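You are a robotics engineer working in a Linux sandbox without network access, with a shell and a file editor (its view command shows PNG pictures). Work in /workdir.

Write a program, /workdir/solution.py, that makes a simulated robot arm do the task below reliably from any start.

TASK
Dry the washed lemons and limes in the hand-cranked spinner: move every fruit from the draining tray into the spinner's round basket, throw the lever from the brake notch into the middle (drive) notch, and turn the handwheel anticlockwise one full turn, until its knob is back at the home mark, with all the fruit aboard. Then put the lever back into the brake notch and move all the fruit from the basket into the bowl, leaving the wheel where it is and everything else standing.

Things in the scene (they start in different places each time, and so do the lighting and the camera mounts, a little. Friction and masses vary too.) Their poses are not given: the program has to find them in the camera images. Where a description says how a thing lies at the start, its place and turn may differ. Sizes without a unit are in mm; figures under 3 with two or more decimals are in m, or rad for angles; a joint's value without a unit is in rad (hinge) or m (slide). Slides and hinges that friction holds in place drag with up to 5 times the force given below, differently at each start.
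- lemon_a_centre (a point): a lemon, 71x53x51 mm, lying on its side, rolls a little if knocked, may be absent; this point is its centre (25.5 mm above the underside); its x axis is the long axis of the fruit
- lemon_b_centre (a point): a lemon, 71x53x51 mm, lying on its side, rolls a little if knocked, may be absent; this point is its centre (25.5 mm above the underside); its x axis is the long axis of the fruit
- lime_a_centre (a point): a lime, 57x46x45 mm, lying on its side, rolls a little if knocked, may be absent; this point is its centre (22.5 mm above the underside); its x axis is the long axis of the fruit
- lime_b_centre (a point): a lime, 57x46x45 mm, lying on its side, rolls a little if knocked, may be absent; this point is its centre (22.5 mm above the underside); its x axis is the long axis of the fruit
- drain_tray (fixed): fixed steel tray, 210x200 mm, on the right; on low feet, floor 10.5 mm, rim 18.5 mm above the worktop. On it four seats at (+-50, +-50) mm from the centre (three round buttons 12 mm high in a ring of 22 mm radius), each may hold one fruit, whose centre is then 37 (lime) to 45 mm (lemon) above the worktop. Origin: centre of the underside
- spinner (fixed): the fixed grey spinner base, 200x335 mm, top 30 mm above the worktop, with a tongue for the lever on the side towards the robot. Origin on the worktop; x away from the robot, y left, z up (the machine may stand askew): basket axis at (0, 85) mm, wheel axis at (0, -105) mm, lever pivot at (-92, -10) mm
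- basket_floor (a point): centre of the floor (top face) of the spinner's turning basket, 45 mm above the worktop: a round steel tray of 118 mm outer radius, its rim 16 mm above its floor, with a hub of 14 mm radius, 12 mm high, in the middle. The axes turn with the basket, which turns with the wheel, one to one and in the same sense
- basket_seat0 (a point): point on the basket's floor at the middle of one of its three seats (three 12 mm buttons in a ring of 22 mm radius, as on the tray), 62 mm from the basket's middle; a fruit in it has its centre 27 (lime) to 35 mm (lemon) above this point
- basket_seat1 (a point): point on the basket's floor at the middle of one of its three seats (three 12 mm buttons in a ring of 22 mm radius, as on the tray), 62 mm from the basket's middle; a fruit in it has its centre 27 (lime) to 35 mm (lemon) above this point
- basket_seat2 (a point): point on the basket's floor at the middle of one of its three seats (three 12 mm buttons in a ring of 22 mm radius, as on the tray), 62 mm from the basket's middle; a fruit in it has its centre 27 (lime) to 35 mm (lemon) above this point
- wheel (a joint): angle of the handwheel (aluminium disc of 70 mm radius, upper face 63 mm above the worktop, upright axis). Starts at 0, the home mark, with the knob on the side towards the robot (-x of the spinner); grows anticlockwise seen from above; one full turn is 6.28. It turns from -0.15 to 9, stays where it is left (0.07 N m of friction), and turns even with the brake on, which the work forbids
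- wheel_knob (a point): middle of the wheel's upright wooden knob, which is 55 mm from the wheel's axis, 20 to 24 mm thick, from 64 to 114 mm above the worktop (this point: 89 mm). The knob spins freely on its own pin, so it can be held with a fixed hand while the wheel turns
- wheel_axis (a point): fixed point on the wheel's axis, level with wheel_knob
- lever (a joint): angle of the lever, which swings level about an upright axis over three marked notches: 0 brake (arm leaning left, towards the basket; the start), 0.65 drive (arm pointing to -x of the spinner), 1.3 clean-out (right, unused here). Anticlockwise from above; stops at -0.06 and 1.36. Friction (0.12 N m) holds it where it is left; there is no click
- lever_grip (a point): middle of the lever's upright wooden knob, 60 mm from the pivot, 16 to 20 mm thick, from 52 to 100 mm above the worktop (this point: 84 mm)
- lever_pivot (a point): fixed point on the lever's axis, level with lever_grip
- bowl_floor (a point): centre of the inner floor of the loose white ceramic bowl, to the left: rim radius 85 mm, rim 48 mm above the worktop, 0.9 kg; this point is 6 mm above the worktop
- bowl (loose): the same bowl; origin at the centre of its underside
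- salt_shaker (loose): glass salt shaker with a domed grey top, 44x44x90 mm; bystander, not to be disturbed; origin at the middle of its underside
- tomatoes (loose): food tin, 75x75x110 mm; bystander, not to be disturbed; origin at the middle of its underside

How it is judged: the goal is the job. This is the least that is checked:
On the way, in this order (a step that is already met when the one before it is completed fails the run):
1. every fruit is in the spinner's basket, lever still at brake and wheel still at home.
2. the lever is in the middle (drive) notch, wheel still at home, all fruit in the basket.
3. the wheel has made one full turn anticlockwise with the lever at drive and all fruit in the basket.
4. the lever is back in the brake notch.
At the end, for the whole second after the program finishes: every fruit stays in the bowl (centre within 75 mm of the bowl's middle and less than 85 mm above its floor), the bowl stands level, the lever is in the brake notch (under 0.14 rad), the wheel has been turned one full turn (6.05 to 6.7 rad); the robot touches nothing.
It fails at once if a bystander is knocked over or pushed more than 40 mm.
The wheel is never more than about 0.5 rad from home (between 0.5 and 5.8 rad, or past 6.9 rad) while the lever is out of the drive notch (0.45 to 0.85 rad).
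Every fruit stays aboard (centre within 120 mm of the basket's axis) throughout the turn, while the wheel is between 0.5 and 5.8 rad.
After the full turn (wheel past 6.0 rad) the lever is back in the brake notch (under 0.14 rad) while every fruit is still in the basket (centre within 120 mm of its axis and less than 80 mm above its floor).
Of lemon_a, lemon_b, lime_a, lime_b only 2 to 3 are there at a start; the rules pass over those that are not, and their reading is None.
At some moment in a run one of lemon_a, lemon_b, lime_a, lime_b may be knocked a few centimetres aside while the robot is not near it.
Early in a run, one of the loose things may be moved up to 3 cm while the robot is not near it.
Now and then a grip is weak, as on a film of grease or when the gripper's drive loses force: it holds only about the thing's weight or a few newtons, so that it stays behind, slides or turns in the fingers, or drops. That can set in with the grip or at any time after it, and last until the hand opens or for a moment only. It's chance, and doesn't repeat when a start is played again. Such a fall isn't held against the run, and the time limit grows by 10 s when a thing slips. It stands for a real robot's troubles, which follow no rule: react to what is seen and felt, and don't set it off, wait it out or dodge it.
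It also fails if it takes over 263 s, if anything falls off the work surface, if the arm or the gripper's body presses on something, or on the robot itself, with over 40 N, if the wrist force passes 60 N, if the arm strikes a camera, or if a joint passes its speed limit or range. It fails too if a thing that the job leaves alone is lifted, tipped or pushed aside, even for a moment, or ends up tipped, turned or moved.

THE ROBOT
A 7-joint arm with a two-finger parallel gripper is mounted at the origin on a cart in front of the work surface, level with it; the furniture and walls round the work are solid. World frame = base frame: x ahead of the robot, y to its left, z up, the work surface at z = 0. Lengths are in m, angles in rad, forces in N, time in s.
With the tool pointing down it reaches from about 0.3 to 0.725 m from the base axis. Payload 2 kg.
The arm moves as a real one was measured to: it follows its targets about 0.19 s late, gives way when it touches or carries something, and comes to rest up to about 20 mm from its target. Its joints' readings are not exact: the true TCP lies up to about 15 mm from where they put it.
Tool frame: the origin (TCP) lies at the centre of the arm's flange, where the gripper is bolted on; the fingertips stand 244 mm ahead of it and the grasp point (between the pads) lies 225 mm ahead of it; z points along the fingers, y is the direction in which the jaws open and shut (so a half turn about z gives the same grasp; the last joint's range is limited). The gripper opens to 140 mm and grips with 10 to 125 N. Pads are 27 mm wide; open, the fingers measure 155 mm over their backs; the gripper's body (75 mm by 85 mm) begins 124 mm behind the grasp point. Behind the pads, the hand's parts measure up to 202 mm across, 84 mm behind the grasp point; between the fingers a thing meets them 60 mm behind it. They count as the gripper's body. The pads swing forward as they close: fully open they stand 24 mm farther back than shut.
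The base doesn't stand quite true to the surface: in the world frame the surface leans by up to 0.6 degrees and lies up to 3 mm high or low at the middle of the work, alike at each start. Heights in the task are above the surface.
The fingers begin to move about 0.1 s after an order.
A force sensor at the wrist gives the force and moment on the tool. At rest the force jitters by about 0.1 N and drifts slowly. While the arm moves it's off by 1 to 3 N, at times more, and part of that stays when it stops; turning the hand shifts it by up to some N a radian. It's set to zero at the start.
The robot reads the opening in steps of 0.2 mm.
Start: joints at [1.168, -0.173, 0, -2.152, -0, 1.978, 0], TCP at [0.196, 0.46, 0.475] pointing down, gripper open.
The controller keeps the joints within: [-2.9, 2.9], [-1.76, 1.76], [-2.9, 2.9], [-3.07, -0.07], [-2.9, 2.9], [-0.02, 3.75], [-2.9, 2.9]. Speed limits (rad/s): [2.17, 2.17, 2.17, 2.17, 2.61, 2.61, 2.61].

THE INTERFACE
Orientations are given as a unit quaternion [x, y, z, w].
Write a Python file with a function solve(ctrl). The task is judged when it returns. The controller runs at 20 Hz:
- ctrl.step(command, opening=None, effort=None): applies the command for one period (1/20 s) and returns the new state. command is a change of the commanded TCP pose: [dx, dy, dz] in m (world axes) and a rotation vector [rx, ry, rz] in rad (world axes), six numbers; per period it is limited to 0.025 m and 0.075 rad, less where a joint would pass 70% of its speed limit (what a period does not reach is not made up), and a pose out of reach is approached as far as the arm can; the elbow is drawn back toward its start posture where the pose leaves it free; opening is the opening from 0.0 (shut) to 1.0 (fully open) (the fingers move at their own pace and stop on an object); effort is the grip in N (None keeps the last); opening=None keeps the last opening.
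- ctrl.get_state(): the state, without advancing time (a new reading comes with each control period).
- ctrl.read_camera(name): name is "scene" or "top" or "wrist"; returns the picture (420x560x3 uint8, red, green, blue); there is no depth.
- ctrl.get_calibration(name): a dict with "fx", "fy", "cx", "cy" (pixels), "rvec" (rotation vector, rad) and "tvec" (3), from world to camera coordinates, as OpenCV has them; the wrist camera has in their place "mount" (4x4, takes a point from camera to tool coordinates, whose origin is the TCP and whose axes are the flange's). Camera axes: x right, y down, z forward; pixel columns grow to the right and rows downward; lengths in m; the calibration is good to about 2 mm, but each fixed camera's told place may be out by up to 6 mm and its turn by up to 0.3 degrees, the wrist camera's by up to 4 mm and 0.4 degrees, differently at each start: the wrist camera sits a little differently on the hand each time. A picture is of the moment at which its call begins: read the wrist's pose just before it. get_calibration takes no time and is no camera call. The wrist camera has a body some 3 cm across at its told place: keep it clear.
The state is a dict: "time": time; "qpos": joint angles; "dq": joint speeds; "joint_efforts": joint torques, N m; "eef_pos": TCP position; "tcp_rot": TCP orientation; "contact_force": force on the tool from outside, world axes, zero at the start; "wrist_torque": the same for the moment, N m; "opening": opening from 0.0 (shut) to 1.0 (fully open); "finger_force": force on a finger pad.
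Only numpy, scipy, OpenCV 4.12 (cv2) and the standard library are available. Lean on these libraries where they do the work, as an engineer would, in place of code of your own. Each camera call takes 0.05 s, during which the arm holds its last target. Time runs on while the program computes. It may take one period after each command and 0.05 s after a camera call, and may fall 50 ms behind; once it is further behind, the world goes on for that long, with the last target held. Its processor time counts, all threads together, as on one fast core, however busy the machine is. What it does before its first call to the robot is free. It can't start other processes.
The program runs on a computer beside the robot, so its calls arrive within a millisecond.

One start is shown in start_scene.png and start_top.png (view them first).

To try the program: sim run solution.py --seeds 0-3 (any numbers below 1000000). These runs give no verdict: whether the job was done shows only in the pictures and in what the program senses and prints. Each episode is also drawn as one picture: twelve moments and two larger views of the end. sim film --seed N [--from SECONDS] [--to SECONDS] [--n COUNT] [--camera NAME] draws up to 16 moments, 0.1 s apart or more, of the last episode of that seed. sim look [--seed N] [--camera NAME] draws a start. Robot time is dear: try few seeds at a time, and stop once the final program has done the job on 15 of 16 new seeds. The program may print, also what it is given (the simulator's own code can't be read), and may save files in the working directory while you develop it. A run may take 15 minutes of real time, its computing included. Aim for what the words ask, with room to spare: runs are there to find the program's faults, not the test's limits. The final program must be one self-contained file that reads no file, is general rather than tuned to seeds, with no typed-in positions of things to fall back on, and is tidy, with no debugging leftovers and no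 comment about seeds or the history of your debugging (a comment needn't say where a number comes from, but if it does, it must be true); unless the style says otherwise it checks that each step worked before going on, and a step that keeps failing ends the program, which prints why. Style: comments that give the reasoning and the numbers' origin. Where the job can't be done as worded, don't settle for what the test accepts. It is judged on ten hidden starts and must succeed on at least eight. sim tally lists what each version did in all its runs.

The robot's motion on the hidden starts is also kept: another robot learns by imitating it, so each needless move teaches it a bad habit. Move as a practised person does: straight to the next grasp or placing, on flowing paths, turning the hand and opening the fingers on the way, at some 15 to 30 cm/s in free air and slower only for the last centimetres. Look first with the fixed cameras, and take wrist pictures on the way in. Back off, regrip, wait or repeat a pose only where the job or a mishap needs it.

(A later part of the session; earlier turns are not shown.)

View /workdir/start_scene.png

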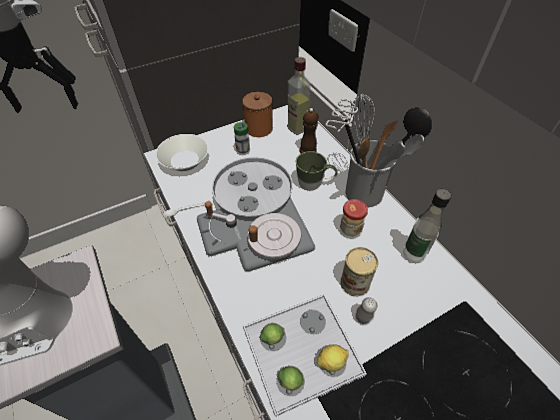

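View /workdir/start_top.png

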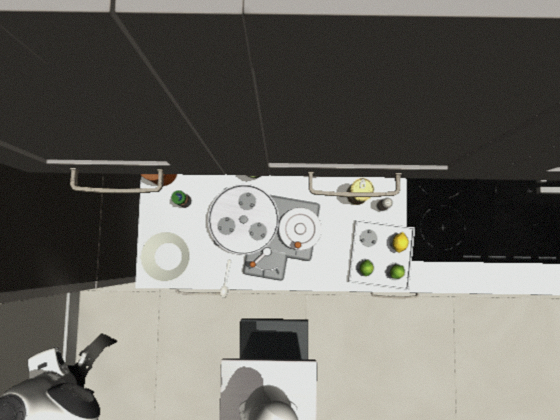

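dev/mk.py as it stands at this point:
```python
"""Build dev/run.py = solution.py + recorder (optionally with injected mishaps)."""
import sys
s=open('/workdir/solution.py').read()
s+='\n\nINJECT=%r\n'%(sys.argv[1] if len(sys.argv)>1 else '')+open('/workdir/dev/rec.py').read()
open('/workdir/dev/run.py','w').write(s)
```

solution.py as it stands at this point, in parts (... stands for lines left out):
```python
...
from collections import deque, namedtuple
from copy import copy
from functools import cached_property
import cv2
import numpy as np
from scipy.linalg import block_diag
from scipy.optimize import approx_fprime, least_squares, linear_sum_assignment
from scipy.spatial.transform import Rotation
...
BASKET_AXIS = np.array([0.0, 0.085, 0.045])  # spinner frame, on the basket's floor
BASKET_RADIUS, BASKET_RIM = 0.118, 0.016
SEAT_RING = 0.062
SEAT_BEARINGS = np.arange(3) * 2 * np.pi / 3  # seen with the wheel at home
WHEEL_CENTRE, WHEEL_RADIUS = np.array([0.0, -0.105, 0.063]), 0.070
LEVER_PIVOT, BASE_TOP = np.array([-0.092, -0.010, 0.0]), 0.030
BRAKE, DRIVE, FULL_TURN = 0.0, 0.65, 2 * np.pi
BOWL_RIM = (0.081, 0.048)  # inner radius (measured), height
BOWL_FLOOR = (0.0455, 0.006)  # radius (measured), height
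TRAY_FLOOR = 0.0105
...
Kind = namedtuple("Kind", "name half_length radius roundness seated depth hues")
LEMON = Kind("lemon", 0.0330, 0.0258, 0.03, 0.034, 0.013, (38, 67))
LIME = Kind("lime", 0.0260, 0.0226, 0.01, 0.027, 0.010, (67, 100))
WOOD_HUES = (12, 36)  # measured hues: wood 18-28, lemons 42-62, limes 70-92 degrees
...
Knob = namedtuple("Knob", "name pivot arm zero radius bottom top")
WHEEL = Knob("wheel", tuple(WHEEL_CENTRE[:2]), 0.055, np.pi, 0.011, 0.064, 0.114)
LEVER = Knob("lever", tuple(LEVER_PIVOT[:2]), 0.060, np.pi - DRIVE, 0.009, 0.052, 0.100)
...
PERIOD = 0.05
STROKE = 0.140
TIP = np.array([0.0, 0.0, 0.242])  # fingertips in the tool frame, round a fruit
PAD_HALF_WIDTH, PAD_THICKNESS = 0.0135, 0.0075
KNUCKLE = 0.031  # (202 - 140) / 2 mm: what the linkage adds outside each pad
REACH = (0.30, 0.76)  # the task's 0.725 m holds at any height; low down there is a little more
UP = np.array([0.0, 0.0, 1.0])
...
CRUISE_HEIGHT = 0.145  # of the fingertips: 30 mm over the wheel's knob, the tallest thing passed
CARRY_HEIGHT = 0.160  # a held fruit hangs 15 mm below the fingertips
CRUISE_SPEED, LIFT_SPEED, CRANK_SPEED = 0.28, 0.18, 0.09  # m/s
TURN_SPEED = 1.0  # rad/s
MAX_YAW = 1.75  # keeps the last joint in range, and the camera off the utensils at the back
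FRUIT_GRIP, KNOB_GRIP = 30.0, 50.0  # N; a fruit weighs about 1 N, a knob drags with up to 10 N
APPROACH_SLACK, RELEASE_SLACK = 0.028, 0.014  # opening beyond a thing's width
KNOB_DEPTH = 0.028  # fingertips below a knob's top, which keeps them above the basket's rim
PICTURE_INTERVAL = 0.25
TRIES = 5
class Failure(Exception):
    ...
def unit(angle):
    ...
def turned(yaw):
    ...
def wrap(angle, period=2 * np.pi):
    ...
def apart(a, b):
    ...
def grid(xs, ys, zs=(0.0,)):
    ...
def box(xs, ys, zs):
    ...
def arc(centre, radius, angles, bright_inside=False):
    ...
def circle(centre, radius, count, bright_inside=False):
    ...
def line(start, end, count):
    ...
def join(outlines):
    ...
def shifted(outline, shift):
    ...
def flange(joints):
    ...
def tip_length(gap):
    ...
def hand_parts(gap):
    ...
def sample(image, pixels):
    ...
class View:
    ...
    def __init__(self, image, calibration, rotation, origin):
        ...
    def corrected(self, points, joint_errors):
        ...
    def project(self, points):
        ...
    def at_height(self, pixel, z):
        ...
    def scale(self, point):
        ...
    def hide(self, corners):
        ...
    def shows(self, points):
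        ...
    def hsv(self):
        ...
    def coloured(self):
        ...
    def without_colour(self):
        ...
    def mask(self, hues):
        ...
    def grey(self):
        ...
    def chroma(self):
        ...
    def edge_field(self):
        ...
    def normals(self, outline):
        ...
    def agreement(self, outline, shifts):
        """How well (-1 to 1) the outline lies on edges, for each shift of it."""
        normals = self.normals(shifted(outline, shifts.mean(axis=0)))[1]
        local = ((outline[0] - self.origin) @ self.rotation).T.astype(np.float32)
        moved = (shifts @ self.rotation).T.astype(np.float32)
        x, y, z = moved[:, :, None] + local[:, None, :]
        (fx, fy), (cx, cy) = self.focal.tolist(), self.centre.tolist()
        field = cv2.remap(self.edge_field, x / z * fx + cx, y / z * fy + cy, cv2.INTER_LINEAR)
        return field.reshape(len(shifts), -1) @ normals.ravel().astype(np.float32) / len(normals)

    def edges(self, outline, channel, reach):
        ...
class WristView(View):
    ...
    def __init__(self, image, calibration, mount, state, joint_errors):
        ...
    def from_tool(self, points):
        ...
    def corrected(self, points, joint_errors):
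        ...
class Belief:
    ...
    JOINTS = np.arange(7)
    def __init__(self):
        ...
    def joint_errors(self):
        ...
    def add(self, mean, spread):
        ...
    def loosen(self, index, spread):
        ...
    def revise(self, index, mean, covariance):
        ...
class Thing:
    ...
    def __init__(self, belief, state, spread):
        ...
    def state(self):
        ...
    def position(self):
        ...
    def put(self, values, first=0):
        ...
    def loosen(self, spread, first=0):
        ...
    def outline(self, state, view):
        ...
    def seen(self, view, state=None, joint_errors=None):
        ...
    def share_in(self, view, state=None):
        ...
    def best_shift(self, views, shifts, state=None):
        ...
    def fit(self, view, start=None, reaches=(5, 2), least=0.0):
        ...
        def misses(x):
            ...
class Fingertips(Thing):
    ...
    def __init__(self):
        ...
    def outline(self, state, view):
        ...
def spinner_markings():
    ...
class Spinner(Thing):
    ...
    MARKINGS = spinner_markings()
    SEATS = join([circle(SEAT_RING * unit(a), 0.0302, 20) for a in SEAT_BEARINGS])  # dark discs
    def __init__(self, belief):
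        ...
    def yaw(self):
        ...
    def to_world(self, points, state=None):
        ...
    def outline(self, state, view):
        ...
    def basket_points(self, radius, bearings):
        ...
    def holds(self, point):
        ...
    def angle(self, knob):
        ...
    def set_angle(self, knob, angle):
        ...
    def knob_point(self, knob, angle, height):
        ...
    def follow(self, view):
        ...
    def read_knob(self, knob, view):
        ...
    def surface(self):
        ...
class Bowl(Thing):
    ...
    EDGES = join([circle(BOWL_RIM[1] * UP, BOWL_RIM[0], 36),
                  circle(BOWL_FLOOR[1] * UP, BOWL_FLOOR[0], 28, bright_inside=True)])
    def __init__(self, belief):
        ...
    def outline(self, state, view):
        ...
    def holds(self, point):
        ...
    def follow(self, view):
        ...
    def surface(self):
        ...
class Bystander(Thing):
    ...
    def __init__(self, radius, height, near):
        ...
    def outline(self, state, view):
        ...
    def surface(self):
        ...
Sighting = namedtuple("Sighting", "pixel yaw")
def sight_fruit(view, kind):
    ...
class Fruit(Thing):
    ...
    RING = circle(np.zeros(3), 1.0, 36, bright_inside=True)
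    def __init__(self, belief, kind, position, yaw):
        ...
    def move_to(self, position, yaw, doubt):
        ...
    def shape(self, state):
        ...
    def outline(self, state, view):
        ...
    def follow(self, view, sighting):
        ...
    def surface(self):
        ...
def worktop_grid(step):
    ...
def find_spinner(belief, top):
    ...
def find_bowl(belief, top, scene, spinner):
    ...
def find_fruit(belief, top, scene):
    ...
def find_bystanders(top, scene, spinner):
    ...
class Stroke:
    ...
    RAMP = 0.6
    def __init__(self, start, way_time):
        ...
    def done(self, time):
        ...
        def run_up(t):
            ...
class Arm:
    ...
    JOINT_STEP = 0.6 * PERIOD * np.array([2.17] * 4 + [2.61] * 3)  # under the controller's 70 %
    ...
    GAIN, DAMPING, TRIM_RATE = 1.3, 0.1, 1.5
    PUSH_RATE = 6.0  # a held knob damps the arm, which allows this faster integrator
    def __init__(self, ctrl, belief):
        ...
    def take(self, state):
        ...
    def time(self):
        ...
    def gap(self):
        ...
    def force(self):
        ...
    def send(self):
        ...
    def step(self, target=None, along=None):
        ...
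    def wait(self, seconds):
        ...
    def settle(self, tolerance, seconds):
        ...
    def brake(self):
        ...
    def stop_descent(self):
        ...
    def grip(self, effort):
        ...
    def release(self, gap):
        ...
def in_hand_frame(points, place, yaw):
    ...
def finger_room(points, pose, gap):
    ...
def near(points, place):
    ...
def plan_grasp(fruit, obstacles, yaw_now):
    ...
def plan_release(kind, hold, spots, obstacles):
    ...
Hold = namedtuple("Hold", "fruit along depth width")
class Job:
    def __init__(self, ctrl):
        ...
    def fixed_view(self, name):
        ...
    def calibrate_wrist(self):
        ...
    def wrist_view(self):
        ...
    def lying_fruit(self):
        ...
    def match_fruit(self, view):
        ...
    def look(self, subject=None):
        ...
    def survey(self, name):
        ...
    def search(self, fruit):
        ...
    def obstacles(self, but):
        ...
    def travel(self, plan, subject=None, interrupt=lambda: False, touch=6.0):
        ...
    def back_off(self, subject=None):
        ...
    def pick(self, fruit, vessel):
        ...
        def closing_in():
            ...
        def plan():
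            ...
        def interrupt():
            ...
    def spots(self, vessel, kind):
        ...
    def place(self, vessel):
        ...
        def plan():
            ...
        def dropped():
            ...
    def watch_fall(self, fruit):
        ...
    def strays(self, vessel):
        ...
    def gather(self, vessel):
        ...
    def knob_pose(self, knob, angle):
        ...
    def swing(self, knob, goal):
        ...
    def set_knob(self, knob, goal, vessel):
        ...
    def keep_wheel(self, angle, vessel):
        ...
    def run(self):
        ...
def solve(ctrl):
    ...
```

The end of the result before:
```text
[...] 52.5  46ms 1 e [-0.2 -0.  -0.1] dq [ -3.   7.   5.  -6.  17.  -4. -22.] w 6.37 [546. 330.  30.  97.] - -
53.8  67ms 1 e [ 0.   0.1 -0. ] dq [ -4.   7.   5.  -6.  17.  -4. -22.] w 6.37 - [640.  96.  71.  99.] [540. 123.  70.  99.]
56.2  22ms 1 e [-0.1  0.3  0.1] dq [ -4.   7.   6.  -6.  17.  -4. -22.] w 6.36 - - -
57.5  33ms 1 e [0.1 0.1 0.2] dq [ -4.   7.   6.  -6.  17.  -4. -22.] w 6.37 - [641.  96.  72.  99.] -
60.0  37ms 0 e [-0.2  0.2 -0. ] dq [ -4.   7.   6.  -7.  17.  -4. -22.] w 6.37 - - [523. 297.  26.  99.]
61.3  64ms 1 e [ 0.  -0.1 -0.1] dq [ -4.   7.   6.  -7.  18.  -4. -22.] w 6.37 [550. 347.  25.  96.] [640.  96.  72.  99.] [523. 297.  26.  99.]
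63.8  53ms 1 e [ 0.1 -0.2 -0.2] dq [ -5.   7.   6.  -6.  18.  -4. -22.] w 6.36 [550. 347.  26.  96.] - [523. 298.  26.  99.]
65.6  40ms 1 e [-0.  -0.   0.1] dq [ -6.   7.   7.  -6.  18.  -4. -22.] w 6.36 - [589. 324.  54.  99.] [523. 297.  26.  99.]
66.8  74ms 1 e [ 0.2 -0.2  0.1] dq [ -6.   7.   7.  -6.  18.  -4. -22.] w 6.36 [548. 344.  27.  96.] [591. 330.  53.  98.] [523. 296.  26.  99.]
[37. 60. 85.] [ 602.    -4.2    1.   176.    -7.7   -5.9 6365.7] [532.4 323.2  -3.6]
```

```bash
cd /workdir; python3 - <<'E'
s=open('solution.py').read()
s=s.replace('''        """How well (-1 to 1) the outline lies on edges, for each shift of it."""
''','''        """How well (-1 to 1) the outline lies on edges, for each shift of it."""
        outline = outline[:, ::1 + outline.shape[1] // 80]  # some 60 points are enough
''')
open('solution.py','w').write(s)
E
cat > dev/inj_touch.py <<'E'
def _mk(Job=Job,np=np,ev=ev,BASKET_AXIS=BASKET_AXIS):
    o=Job.run
    def run(s):
        o(s);a=s.arm;a.gap_order=0
        for p in (s.spinner.basket_points(.062,np.array(np.pi/3)),s.spinner.to_world(np.array([-.16,-.13,0]))):
            s.travel(lambda:(np.r_[p[:2],p[2]+.012,0],None));a.wait(.3);f0=a.force[2]
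            for i in range(60):
                a.step(a.target-[0,0,.0005,0])
                if a.force[2]-f0>2:break
            ev('TOUCH tip minus surface mm',round((a.pose[2]-.002-p[2])*1e3,1));s.back_off()
    Job.run=run
_mk()
E
mkdir -p data/old; mv data/run_* data/pic_* data/ev_* data/ba_* data/old/; python3 dev/mk.py touch; time sim run dev/run.py --seeds 4-7; tail -n 100 data/ev_*.txt
```

```text
seed 4: ran (57.28 s, 0.28 s of it while the program computed)
  peaks (forces smoothed over 0.04 s; joint_speed as a share of its limit): {'wrist_N': 23.21, 'joint_speed': 0.54}
  printed:
    55.66 !! done: the fruit is spun and lies in the bowl
    log 0
seed 5: ran (56.72 s, 0.32 s of it while the program computed)
  peaks (forces smoothed over 0.04 s; joint_speed as a share of its limit): {'wrist_N': 30.12, 'joint_speed': 0.59}
  printed:
    55.14 !! done: the fruit is spun and lies in the bowl
    log 1
seed 6: ran (61.92 s, 0.32 s of it while the program computed)
  peaks (forces smoothed over 0.04 s; joint_speed as a share of its limit): {'wrist_N': 26.52, 'joint_speed': 0.57}
  printed:
    40.83 !! a finger landed on something beside a lemon
    43.98 !! a finger landed on something beside a lemon
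    60.33 !! done: the fruit is spun and lies in the bowl
    log 2
seed 7: ran (73.64 s, 0.39 s of it while the program computed)
  peaks (forces smoothed over 0.04 s; joint_speed as a share of its limit): {'wrist_N': 28.08, 'joint_speed': 0.56}
  printed:
    23.88 !! a finger landed on the lever's knob
    41.28 !! lost the lever's knob
    45.98 !! a finger landed on something beside a lemon
    71.93 !! done: the fruit is spun and lies in the bowl
    log 3
seed 4 drawn, picture: /workdir/pics/film_25_4.png
seed 5 drawn, picture: /workdir/pics/film_25_5.png
seed 6 drawn, picture: /workdir/pics/film_25_6.png
seed 7 drawn, picture: /workdir/pics/film_25_7.png
4 run
==> data/ev_0.txt <==
4.91 travel -8.7 pose [ 420.5 -326.1   19.3   27.9] err [-9.8 -7.  -8.7 -7.2] F [-2.6  0.5 -2. ]
5.21 pick lime True [  430.4  -319.     38.  -3062.4   996.3] [-11.5   8.8  41. ] F [8.6 8.5 5.1]
7.71 travel 85.3 pose [ 610.5   31.5  147.7 -163.3] err [10.2 -6.6 -4.9  4.7] F [4.1 0.6 4.4]
7.96 placed; wheel -0.003
11.26 travel 1.6 pose [ 545.1 -407.7   35.  -131. ] err [ 6.4  0.5  1.6 -1.7] F [1.2 2.5 1.4]
11.56 pick lemon True [ 538.6 -408.2   46.4 3014.5  983.5] [-0.9 13.7 50.4] F [-0.9  0.3 -0.4]
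15.51 travel -4.3 pose [ 604.7  151.    59.1 -152.3] err [-2.8  4.6 -4.3 14.2] F [-0.6 -3.7 -0.9]
15.76 placed; wheel -0.001
18.26 travel 4.8 pose [ 485.8   50.1   75.  -798.1] err [ 6.1 -3.9  4.8 -3.5] F [ 3.2 -0.1  1.5]
20.26 swing lever True 0.631 gap 17.1 F [-2.9  6.9 -2.5] trim [ -2.1 -12.3   6.3]
20.56 set lever 0.631
22.81 travel -5.2 pose [ 539.   -89.7   80.2 -173.3] err [-3.9 -2.7 -5.2 -8.5] F [-1.2  1.5 -1. ]
27.81 swing wheel True 6.271 gap 19.8 F [-1.   3.8  6.3] trim [-1.  -5.9  3.5]
28.11 set wheel 6.293
30.46 travel 9.3 pose [ 475.1   20.7   79.5 -191.4] err [12.4 -1.4  9.3 -7.7] F [4.5 0.9 4. ]
32.61 swing lever True 0.019 gap 16.9 F [-7.1  0.1 -6.8] trim [19.5 15.4  7. ]
32.91 set lever 0.019
36.51 travel -2.4 pose [605.8  70.1  55.3 833.2] err [-1.3  9.2 -2.4  7.2] F [-0.9  3.5 -0.9]
36.81 pick lime True [ 607.1   60.9   67.7  436.  1002.2] [ 0.9  9.6 42.9] F [-0.3 -1.   0.9]
38.81 travel 127.9 pose [ 595.7  347.2  151.9 -103.6] err [-2.6 16.1 -6.3 60.2] F [-1.6  5.6  2.1]
39.06 placed; wheel 6.389
41.26 travel -3.7 pose [ 598.5  132.6   59.3 -188.4] err [-3.6 -9.  -3.7 -3.7] F [ 0.8 -0.9 -1.8]
41.56 pick lemon True [602.1 141.6  75.9 -51.2 981.4] [-2.4  9.4 48.6] F [0.8 4.7 8.9]
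43.56 travel 138.4 pose [561.5 309.1 162.3 786.4] err [  7.2   2.8  -3.3 -49.6] F [1.3 1.6 2.8]
43.81 placed; wheel 6.350
43.96 searched [ 588.9  302.4   55.  2915.3 1002.2]
45.46 travel 4.9 pose [558.5 307.3 149.9 821.9] err [  4.1   1.    4.9 -14.1] F [-0.1  0.7  2. ]
47.86 travel 0.1 pose [664.3 140.4  56.5  -0.1] err [-0.3 -0.3  0.1 -0.1] F [ 0.8  1.6 -0.3]
49.31 TOUCH tip minus surface mm 1.7
50.61 travel -1.1 pose [665.5 142.6 143.9   9.1] err [ 0.9  1.9 -1.1  9.1] F [0.4 1.9 0.2]
53.61 travel -4.7 pose [426.7 -93.    7.3   7.9] err [-9.2  3.1 -4.7  7.9] F [-0.5  3.7 -1.4]
53.96 TOUCH tip minus surface mm 2.2
55.66 travel 6.6 pose [440.1 -99.  151.6  -6.2] err [ 4.2 -2.9  6.6 -6.2] F [1.9 0.1 2. ]
55.66 !! done: the fruit is spun and lies in the bowl

==> data/ev_1.txt <==
5.04 travel 0.0 pose [ 434.8 -329.    30.6 -581.6] err [12.8  2.7  0.   7.4] F [5.6 2.  1. ]
5.34 pick lime True [ 422.  -331.7   40.6 2552.6  996.9] [-1.6 10.1 46.5] F [ 0.4 -2.7 -0.5]
7.84 travel 91.0 pose [614.8  17.6 151.9  -6.9] err [ 10.7  -8.5  -2.8 -13.4] F [ 4.1 -2.   4. ]
8.09 placed; wheel -0.005
11.44 travel 0.3 pose [ 530.9 -425.5   32.3 -385.2] err [ 6.3  2.6  0.3 -0.7] F [2.1 0.7 1.2]
11.74 pick lemon True [ 524.6 -428.    45.1 2763.6  976.5] [-10.2   5.2  48.3] F [ 4.8 -2.8  2.1]
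14.74 travel 89.7 pose [615.9 136.3 160.3  23.8] err [ 4.8  1.5 -1.1 16.2] F [4.  2.8 3.8]
14.99 placed; wheel -0.002
15.09 searched [ 615.    51.1   55.  1652.9  995.3]
16.74 travel None pose [ 481.8   14.6   69.2 -600.5] err [-10.7  -6.6  -4.6  23.9] F [ 0.1 -2.3 -4.6]
18.24 travel -9.6 pose [ 477.8   18.2   60.3 -614.5] err [-14.7  -2.5  -9.6  19.2] F [-3.  -1.2 -4.2]
20.34 swing lever True 0.630 gap 16.2 F [-0.5 12.9 12.5] trim [ -3.  -35.3   0.3]
20.64 set lever 0.620
22.89 travel -9.3 pose [ 575.3 -102.5   75.5   18.1] err [-3.1  6.4 -9.3 11.9] F [-0.4  2.6 -2.9]
27.59 swing wheel True 6.264 gap 19.8 F [6.4 0.  5.6] trim [-2.9 -0.9 -1.5]
27.89 set wheel 6.287
29.94 travel 1.0 pose [479.3 -13.4  70.8 -24.9] err [ -1.7   1.    1.  -10.7] F [ 2.  -1.1  0.4]
31.74 swing lever True 0.019 gap 16.9 F [ 0.4 -5.1 -0.2] trim [6.3 9.6 3.3]
32.04 set lever 0.019
34.99 travel 2.5 pose [562.4  46.4  60.3 670. ] err [  0.8   0.4   2.5 -22.8] F [1.1 0.1 0.1]
35.29 pick lemon True [  561.5    45.9    70.7 -2417.8   974.7] [-1.8 13.2 52. ] F [ 1.3 -0.6  0. ]
37.24 travel 131.5 pose [558.4 306.6 155.2  47.3] err [ 4.  -6.2 -2.6 42.3] F [ 1.6 -0.1  3.7]
37.49 placed; wheel 6.291
40.04 travel 0.6 pose [ 616.3   51.3   55.5 1233.2] err [-1.2  2.3  0.6 -1.2] F [-0.3  1.4 -0.1]
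40.34 pick lime True [ 617.5   49.    64.9 2062.7  986.2] [ 7.   9.5 46.5] F [-5.2 -7.8  1.8]
43.59 travel 132.9 pose [ 507.8  335.5  151.2 -952. ] err [  5.9 -10.1  -4.3  43. ] F [ 3.7 -4.9  2.7]
43.84 placed; wheel 6.334
43.94 searched [ 547.   294.9   55.  1674.1  974.7]
45.44 travel 4.2 pose [ 500.1  355.9  149.2 -984. ] err [-1.8 10.4  4.2 11.1] F [1.4 1.5 0.5]
47.84 travel -2.4 pose [662.2 134.7  53.2 -12.6] err [  1.2  -0.6  -2.4 -12.6] F [ 0.4  0.7 -0.5]
48.34 TOUCH tip minus surface mm 1.6
49.69 travel -0.7 pose [660.4 134.1 144.3 -14.6] err [ -0.6  -1.2  -0.7 -14.6] F [1.6 0.  0.7]
52.69 travel 3.8 pose [ 476.3 -141.5   15.7   -6.2] err [ 2.  -5.3  3.8 -6.2] F [ 2.8 -1.5  1.6]
53.59 TOUCH tip minus surface mm 1.3
55.14 travel -2.4 pose [ 473.2 -135.9  142.6   -0.3] err [-1.1  0.3 -2.4 -0.3] F [ 1.1 -1.  -0.1]
55.14 !! done: the fruit is spun and lies in the bowl

==> data/ev_2.txt <==
5.12 travel -6.5 pose [ 544.  -330.1   25.3 1634.9] err [ -5.8 -13.7  -6.5 -10.6] F [-2.9 -4.  -1.9]
5.42 pick lemon True [ 549.9 -316.4   44.9 1642.   974.8] [-3.9 10.9 49. ] F [1.8 8.  4.3]
8.18 travel 76.3 pose [553.7  12.  143.7 -14.4] err [ 1.2  0.4 -8.8 39. ] F [ 2.1 -2.   2. ]
8.43 placed; wheel 0.001
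11.68 travel -3.1 pose [ 556.6 -406.6   25.9  552.2] err [ 7.6  8.5 -3.1  5.5] F [ 2.6  1.5 -0.1]
11.97 pick lime True [  549.   -415.1    39.  -2611.3   993.1] [ 3.8  9.4 42.6] F [-1.2 -3.   0.7]
15.72 travel 2.2 pose [551.9 118.3  62.7 -56.9] err [ 1.1 -1.6  2.2 -5.2] F [ 1.5 -1.8 -0. ]
15.97 placed; wheel -0.005
16.07 searched [ 595.1  -22.2   55.  1618.1  972.1]
18.57 travel -2.8 pose [ 436.8    9.6   67.4 -644.9] err [-1.  -0.9 -2.8 18.6] F [ 0.8 -2.2 -0.7]
20.82 swing lever True 0.632 gap 16.6 F [-1.9  7.7  4.9] trim [ -0.1 -25.9   4.5]
21.12 set lever 0.632
23.18 travel -1.5 pose [ 516.2 -124.    84.2  -67.8] err [ -0.7  -0.8  -1.5 -14.4] F [ 0.2 -1.8 -0.4]
28.02 swing wheel True 6.274 gap 20.5 F [ 2.7 -0.4 -1. ] trim [ 2.2 -7.7  3.6]
28.32 set wheel 6.281
30.68 travel 8.7 pose [435.8 -21.8  79.1 -88.9] err [ 10.6   0.3   8.7 -17.5] F [ 3.3 -1.4  3.6]
32.83 swing lever True 0.019 gap 17.1 F [-7.2 -5.  -6.3] trim [19.2 15.2  8.7]
33.12 set lever 0.019
35.58 travel -10.7 pose [ 545.3  121.    48.2 -182.2] err [ -8.5   3.2 -10.7   5.8] F [-0.2 -4.5 -3.3]
35.88 pick lime True [553.9 117.8  68.9 254.4 986.9] [-9.2  3.7 42.2] F [ 4.1 -5.7 14.2]
37.52 travel 135.0 pose [623.3 299.3 153.6 -50.7] err [-3.3 -4.  -9.5  2.5] F [2.3 0.3 2.1]
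37.77 placed; wheel 6.285
40.83 travel 12.9 pose [ 612.2   17.6   75.9 -932.8] err [   12.8   -11.2    12.9 -1706.2] F [-0.4 -3.9  0.6]
40.83 !! a finger landed on something beside a lemon
42.38 travel -1.1 pose [587.7  31.  143.9 733.5] err [-11.8   2.2  -1.1 -39.9] F [-0.9 -0.3 -2. ]
42.38 pick lemon False [  600.9    29.4    68.2 -1859.7   957.2] None F [-0.9 -0.3 -2. ]
42.48 searched [ 564.8  275.5   55.  1805.9  987.1]
43.98 travel 15.6 pose [ 598.3   28.6   80.1 1101.9] err [-2.4 -1.6 -2.   5.9] F [-0.2 -1.  -0.3]
43.98 !! a finger landed on something beside a lemon
45.27 travel -0.7 pose [ 600.1   28.9  144.3 1106.8] err [-0.6 -1.3 -0.7 10.9] F [ 0.2 -0.7 -0.2]
45.27 pick lemon False [  603.1    32.4    69.4 -2187.9   944.4] None F [ 0.2 -0.7 -0.2]
47.12 travel 0.8 pose [602.7  33.   57.3 446.2] err [-0.8  0.3  0.8  0.7] F [ 0.9 -1.1 -0.8]
47.42 pick lemon True [  603.5    32.7    69.6 -2146.4   936.7] [-3.4  8.9 54.3] F [ 1.1 -0.7  3.4]
49.38 travel 135.0 pose [625.8 297.  158.7 -22.7] err [ 4.8 -6.8 -3.1 31.3] F [ 3.2 -0.9  4.1]
49.62 placed; wheel 6.286
51.12 travel -11.2 pose [615.3 301.6 133.8 -49.6] err [ -5.7  -2.2 -11.2   4.4] F [-0.6 -1.3 -3.8]
53.42 travel 2.1 pose [619.3 107.5  58.2 -14.8] err [  2.9  -7.6   2.1 -14.8] F [ 1.  -3.7  0.8]
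53.88 TOUCH tip minus surface mm 17.2
55.27 travel 0.7 pose [615.9 116.8 145.7  -6.7] err [-0.5  1.7  0.7 -6.7] F [ 1.7 -1.2  0.2]
58.12 travel 1.8 pose [ 410.4 -145.    14.3   -9.1] err [-1.1 -1.6  1.8 -9.1] F [ 1.6 -2.   1. ]
58.62 TOUCH tip minus surface mm 2.0
60.33 travel 1.8 pose [ 411.8 -146.2  146.8  -14.4] err [  0.2  -2.8   1.8 -14.4] F [ 1.5 -2.8  0.6]
60.33 !! done: the fruit is spun and lies in the bowl

==> data/ev_3.txt <==
5.13 travel 2.5 pose [ 565.9 -321.7   34.1 -595.6] err [14.1  5.7  2.5 13.5] F [1.3 1.2 1.9]
5.43 pick lemon True [ 551.8 -327.5   44.6 2534.   969.7] [-3.7 11.6 48.1] F [-3.3 -1.5  0.7]
7.48 travel 101.6 pose [ 570.7    2.9  168.7 -130.6] err [  5.2  -5.9  -3.5 -19.3] F [1.5 2.2 3.2]
7.73 placed; wheel 0.001
10.98 travel -1.4 pose [  572.2  -415.4    33.2 -1539.9] err [10.9  9.4 -1.4 16.5] F [1.9 2.4 0.1]
11.28 pick lemon True [ 561.2 -424.8   47.6 1587.7  989.8] [-9.7 12.1 48.1] F [-4.2 -3.6 -0.5]
14.28 travel 87.9 pose [ 588.8  121.7  153.1 -130.9] err [  6.8   3.7  -3.3 -24.2] F [1.3 0.7 3.2]
14.53 placed; wheel -0.001
14.63 searched [  520.2    21.2    55.  -2404.7   967.6]
18.38 travel -3.8 pose [ 464.4 -430.7   25.9 -899.8] err [ 3.7  2.2 -3.8  7.2] F [-0.1  0.1 -0.9]
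18.68 pick lime True [ 460.7 -432.9   39.7 2240.9  991.2] [-7.7  2.7 42.9] F [ 0.5 -1.   2.3]
21.73 travel 66.3 pose [ 677.1   43.5  134.3 -119.1] err [ 10.5 -11.4  -6.7 -12.1] F [ 1.3 -4.3  1.8]
21.98 placed; wheel 0.003
22.13 searched [ 614.5  150.8   55.  3116.2  989. ]
23.83 travel 22.4 pose [ 436.3   17.8   92.  -706.8] err [-15.4  -0.4  -5.8  46.6] F [-1.2 -0.5  0.5]
23.88 !! a finger landed on the lever's knob
25.18 travel 1.0 pose [ 450.4   18.2  146.  -725. ] err [-1.3 -0.   1.  28.4] F [-1.  -1.  -0.1]
26.63 travel -0.1 pose [ 449.7   19.7   69.7 -742.2] err [-2.   1.4 -0.1 15.9] F [-1.2 -1.7  0.3]
28.93 swing lever True 0.630 gap 16.9 F [-2.5  4.9  4.3] trim [ -3.3 -20.9   1.4]
29.23 set lever 0.640
31.28 travel -2.0 pose [ 521.1 -122.3   83.2 -113. ] err [-0.7 -0.8 -2.  -4.8] F [-0.8 -0.8 -0. ]
36.18 swing wheel True 6.265 gap 20.5 F [-0.2  0.4  2.6] trim [ 1.  -8.7  3.1]
36.48 set wheel 6.281
38.83 travel 8.7 pose [ 446.6  -15.3   78.8 -127.6] err [10.7  0.1  8.7  0.3] F [ 3.  -1.4  3.9]
40.98 swing lever True 0.019 gap 16.9 F [-8.7 -4.9 -6.7] trim [21.2 15.8  8.7]
41.28 !! lost the lever's knob
42.78 travel 7.0 pose [ 457.9   19.5  152.  -748.9] err [6.1 1.3 7.  9.3] F [ 1.2 -0.3  2.4]
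42.83 set lever 0.019
45.98 travel 4.2 pose [ 533.5    5.8   70.3 1157.4] err [ 7.6 -0.6  4.2 29.3] F [0.8 0.2 2.6]
45.98 !! a finger landed on something beside a lemon
47.23 travel -1.9 pose [ 526.7    8.2  143.1 1156.3] err [ 0.8  1.8 -1.9 28.2] F [-0.5  0.2  0.1]
47.23 pick lemon False [  526.3     5.8    70.5 -2031.    950.7] None F [-0.5  0.2  0.1]
49.13 travel 1.0 pose [525.3   4.   58.5 612.4] err [-0.9 -1.9  1.  13.7] F [-0.4 -1.4  1.3]
49.43 pick lemon True [  526.2     5.9    70.5 -1991.4   951. ] [-0.3 10.  53.6] F [ 0.6 -0.6  6.3]
51.48 travel 145.1 pose [628.5 299.7 169.6   0.3] err [ -4.3 -26.7  -0.5 101.6] F [ 0.8 -3.2  5.1]
51.73 placed; wheel 6.331
54.28 travel -3.9 pose [ 600.8  135.4   62.1 -944.8] err [-4.4 -4.7 -3.9 27.7] F [-1.3 -2.4 -1.7]
54.53 pick lemon True [ 605.2  140.    71.1 1920.7  961.9] [-1.6 -1.7 52.4] F [ 1.1 -0.9  2.5]
56.53 travel 107.9 pose [ 599.4  360.4  142.1 -118.3] err [ 10.2   3.8  -2.7 -10.1] F [ 1.9 -0.7  2.9]
56.78 placed; wheel 6.325
56.88 searched [ 568.5  335.1   55.  2590.2  951.2]
59.18 travel 1.9 pose [ 660.   126.5   62.6 -454.5] err [-1.4  1.2  1.9 12.1] F [-0.2 -1.2 -0.3]
59.43 pick lime True [  661.4   125.3    65.7 -3586.4   992. ] [ 4.1  7.1 47.2] F [-1.2  4.5 -5.7]
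60.98 travel 20.9 pose [ 642.2  298.7  170.7 -158.3] err [ 11.4 -27.6  -0.3 -41.8] F [ 2.6 -2.8  2.9]
61.23 placed; wheel 6.329
61.33 searched [ 616.9  306.1   55.  2692.   958.9]
62.83 travel -1.0 pose [623.8 339.3 144.  -82.9] err [-7.1 13.  -1.  33.6] F [-2.9  3.3 -1.2]
65.23 travel 5.3 pose [637.5 108.1  61.6  14.7] err [ 5.3 -5.   5.3 14.7] F [ 1.  -2.1  2.3]
65.58 TOUCH tip minus surface mm 18.7
66.98 travel 0.6 pose [633.  113.4 145.6  19.8] err [ 0.8  0.3  0.6 19.8] F [0.9 0.  0.2]
69.98 travel -4.0 pose [ 406.3 -136.4    7.9    5.8] err [-9.5 -1.  -4.   5.8] F [-1.7 -0.8 -1.5]
70.33 TOUCH tip minus surface mm 2.5
71.93 travel 2.2 pose [ 416.3 -135.2  147.2    8.1] err [0.4 0.2 2.2 8.1] F [ 0.2 -1.1  0.8]
71.93 !! done: the fruit is spun and lies in the bowl

real	6m12.673s
user	0m0.030s
sys	0m0.011s
```

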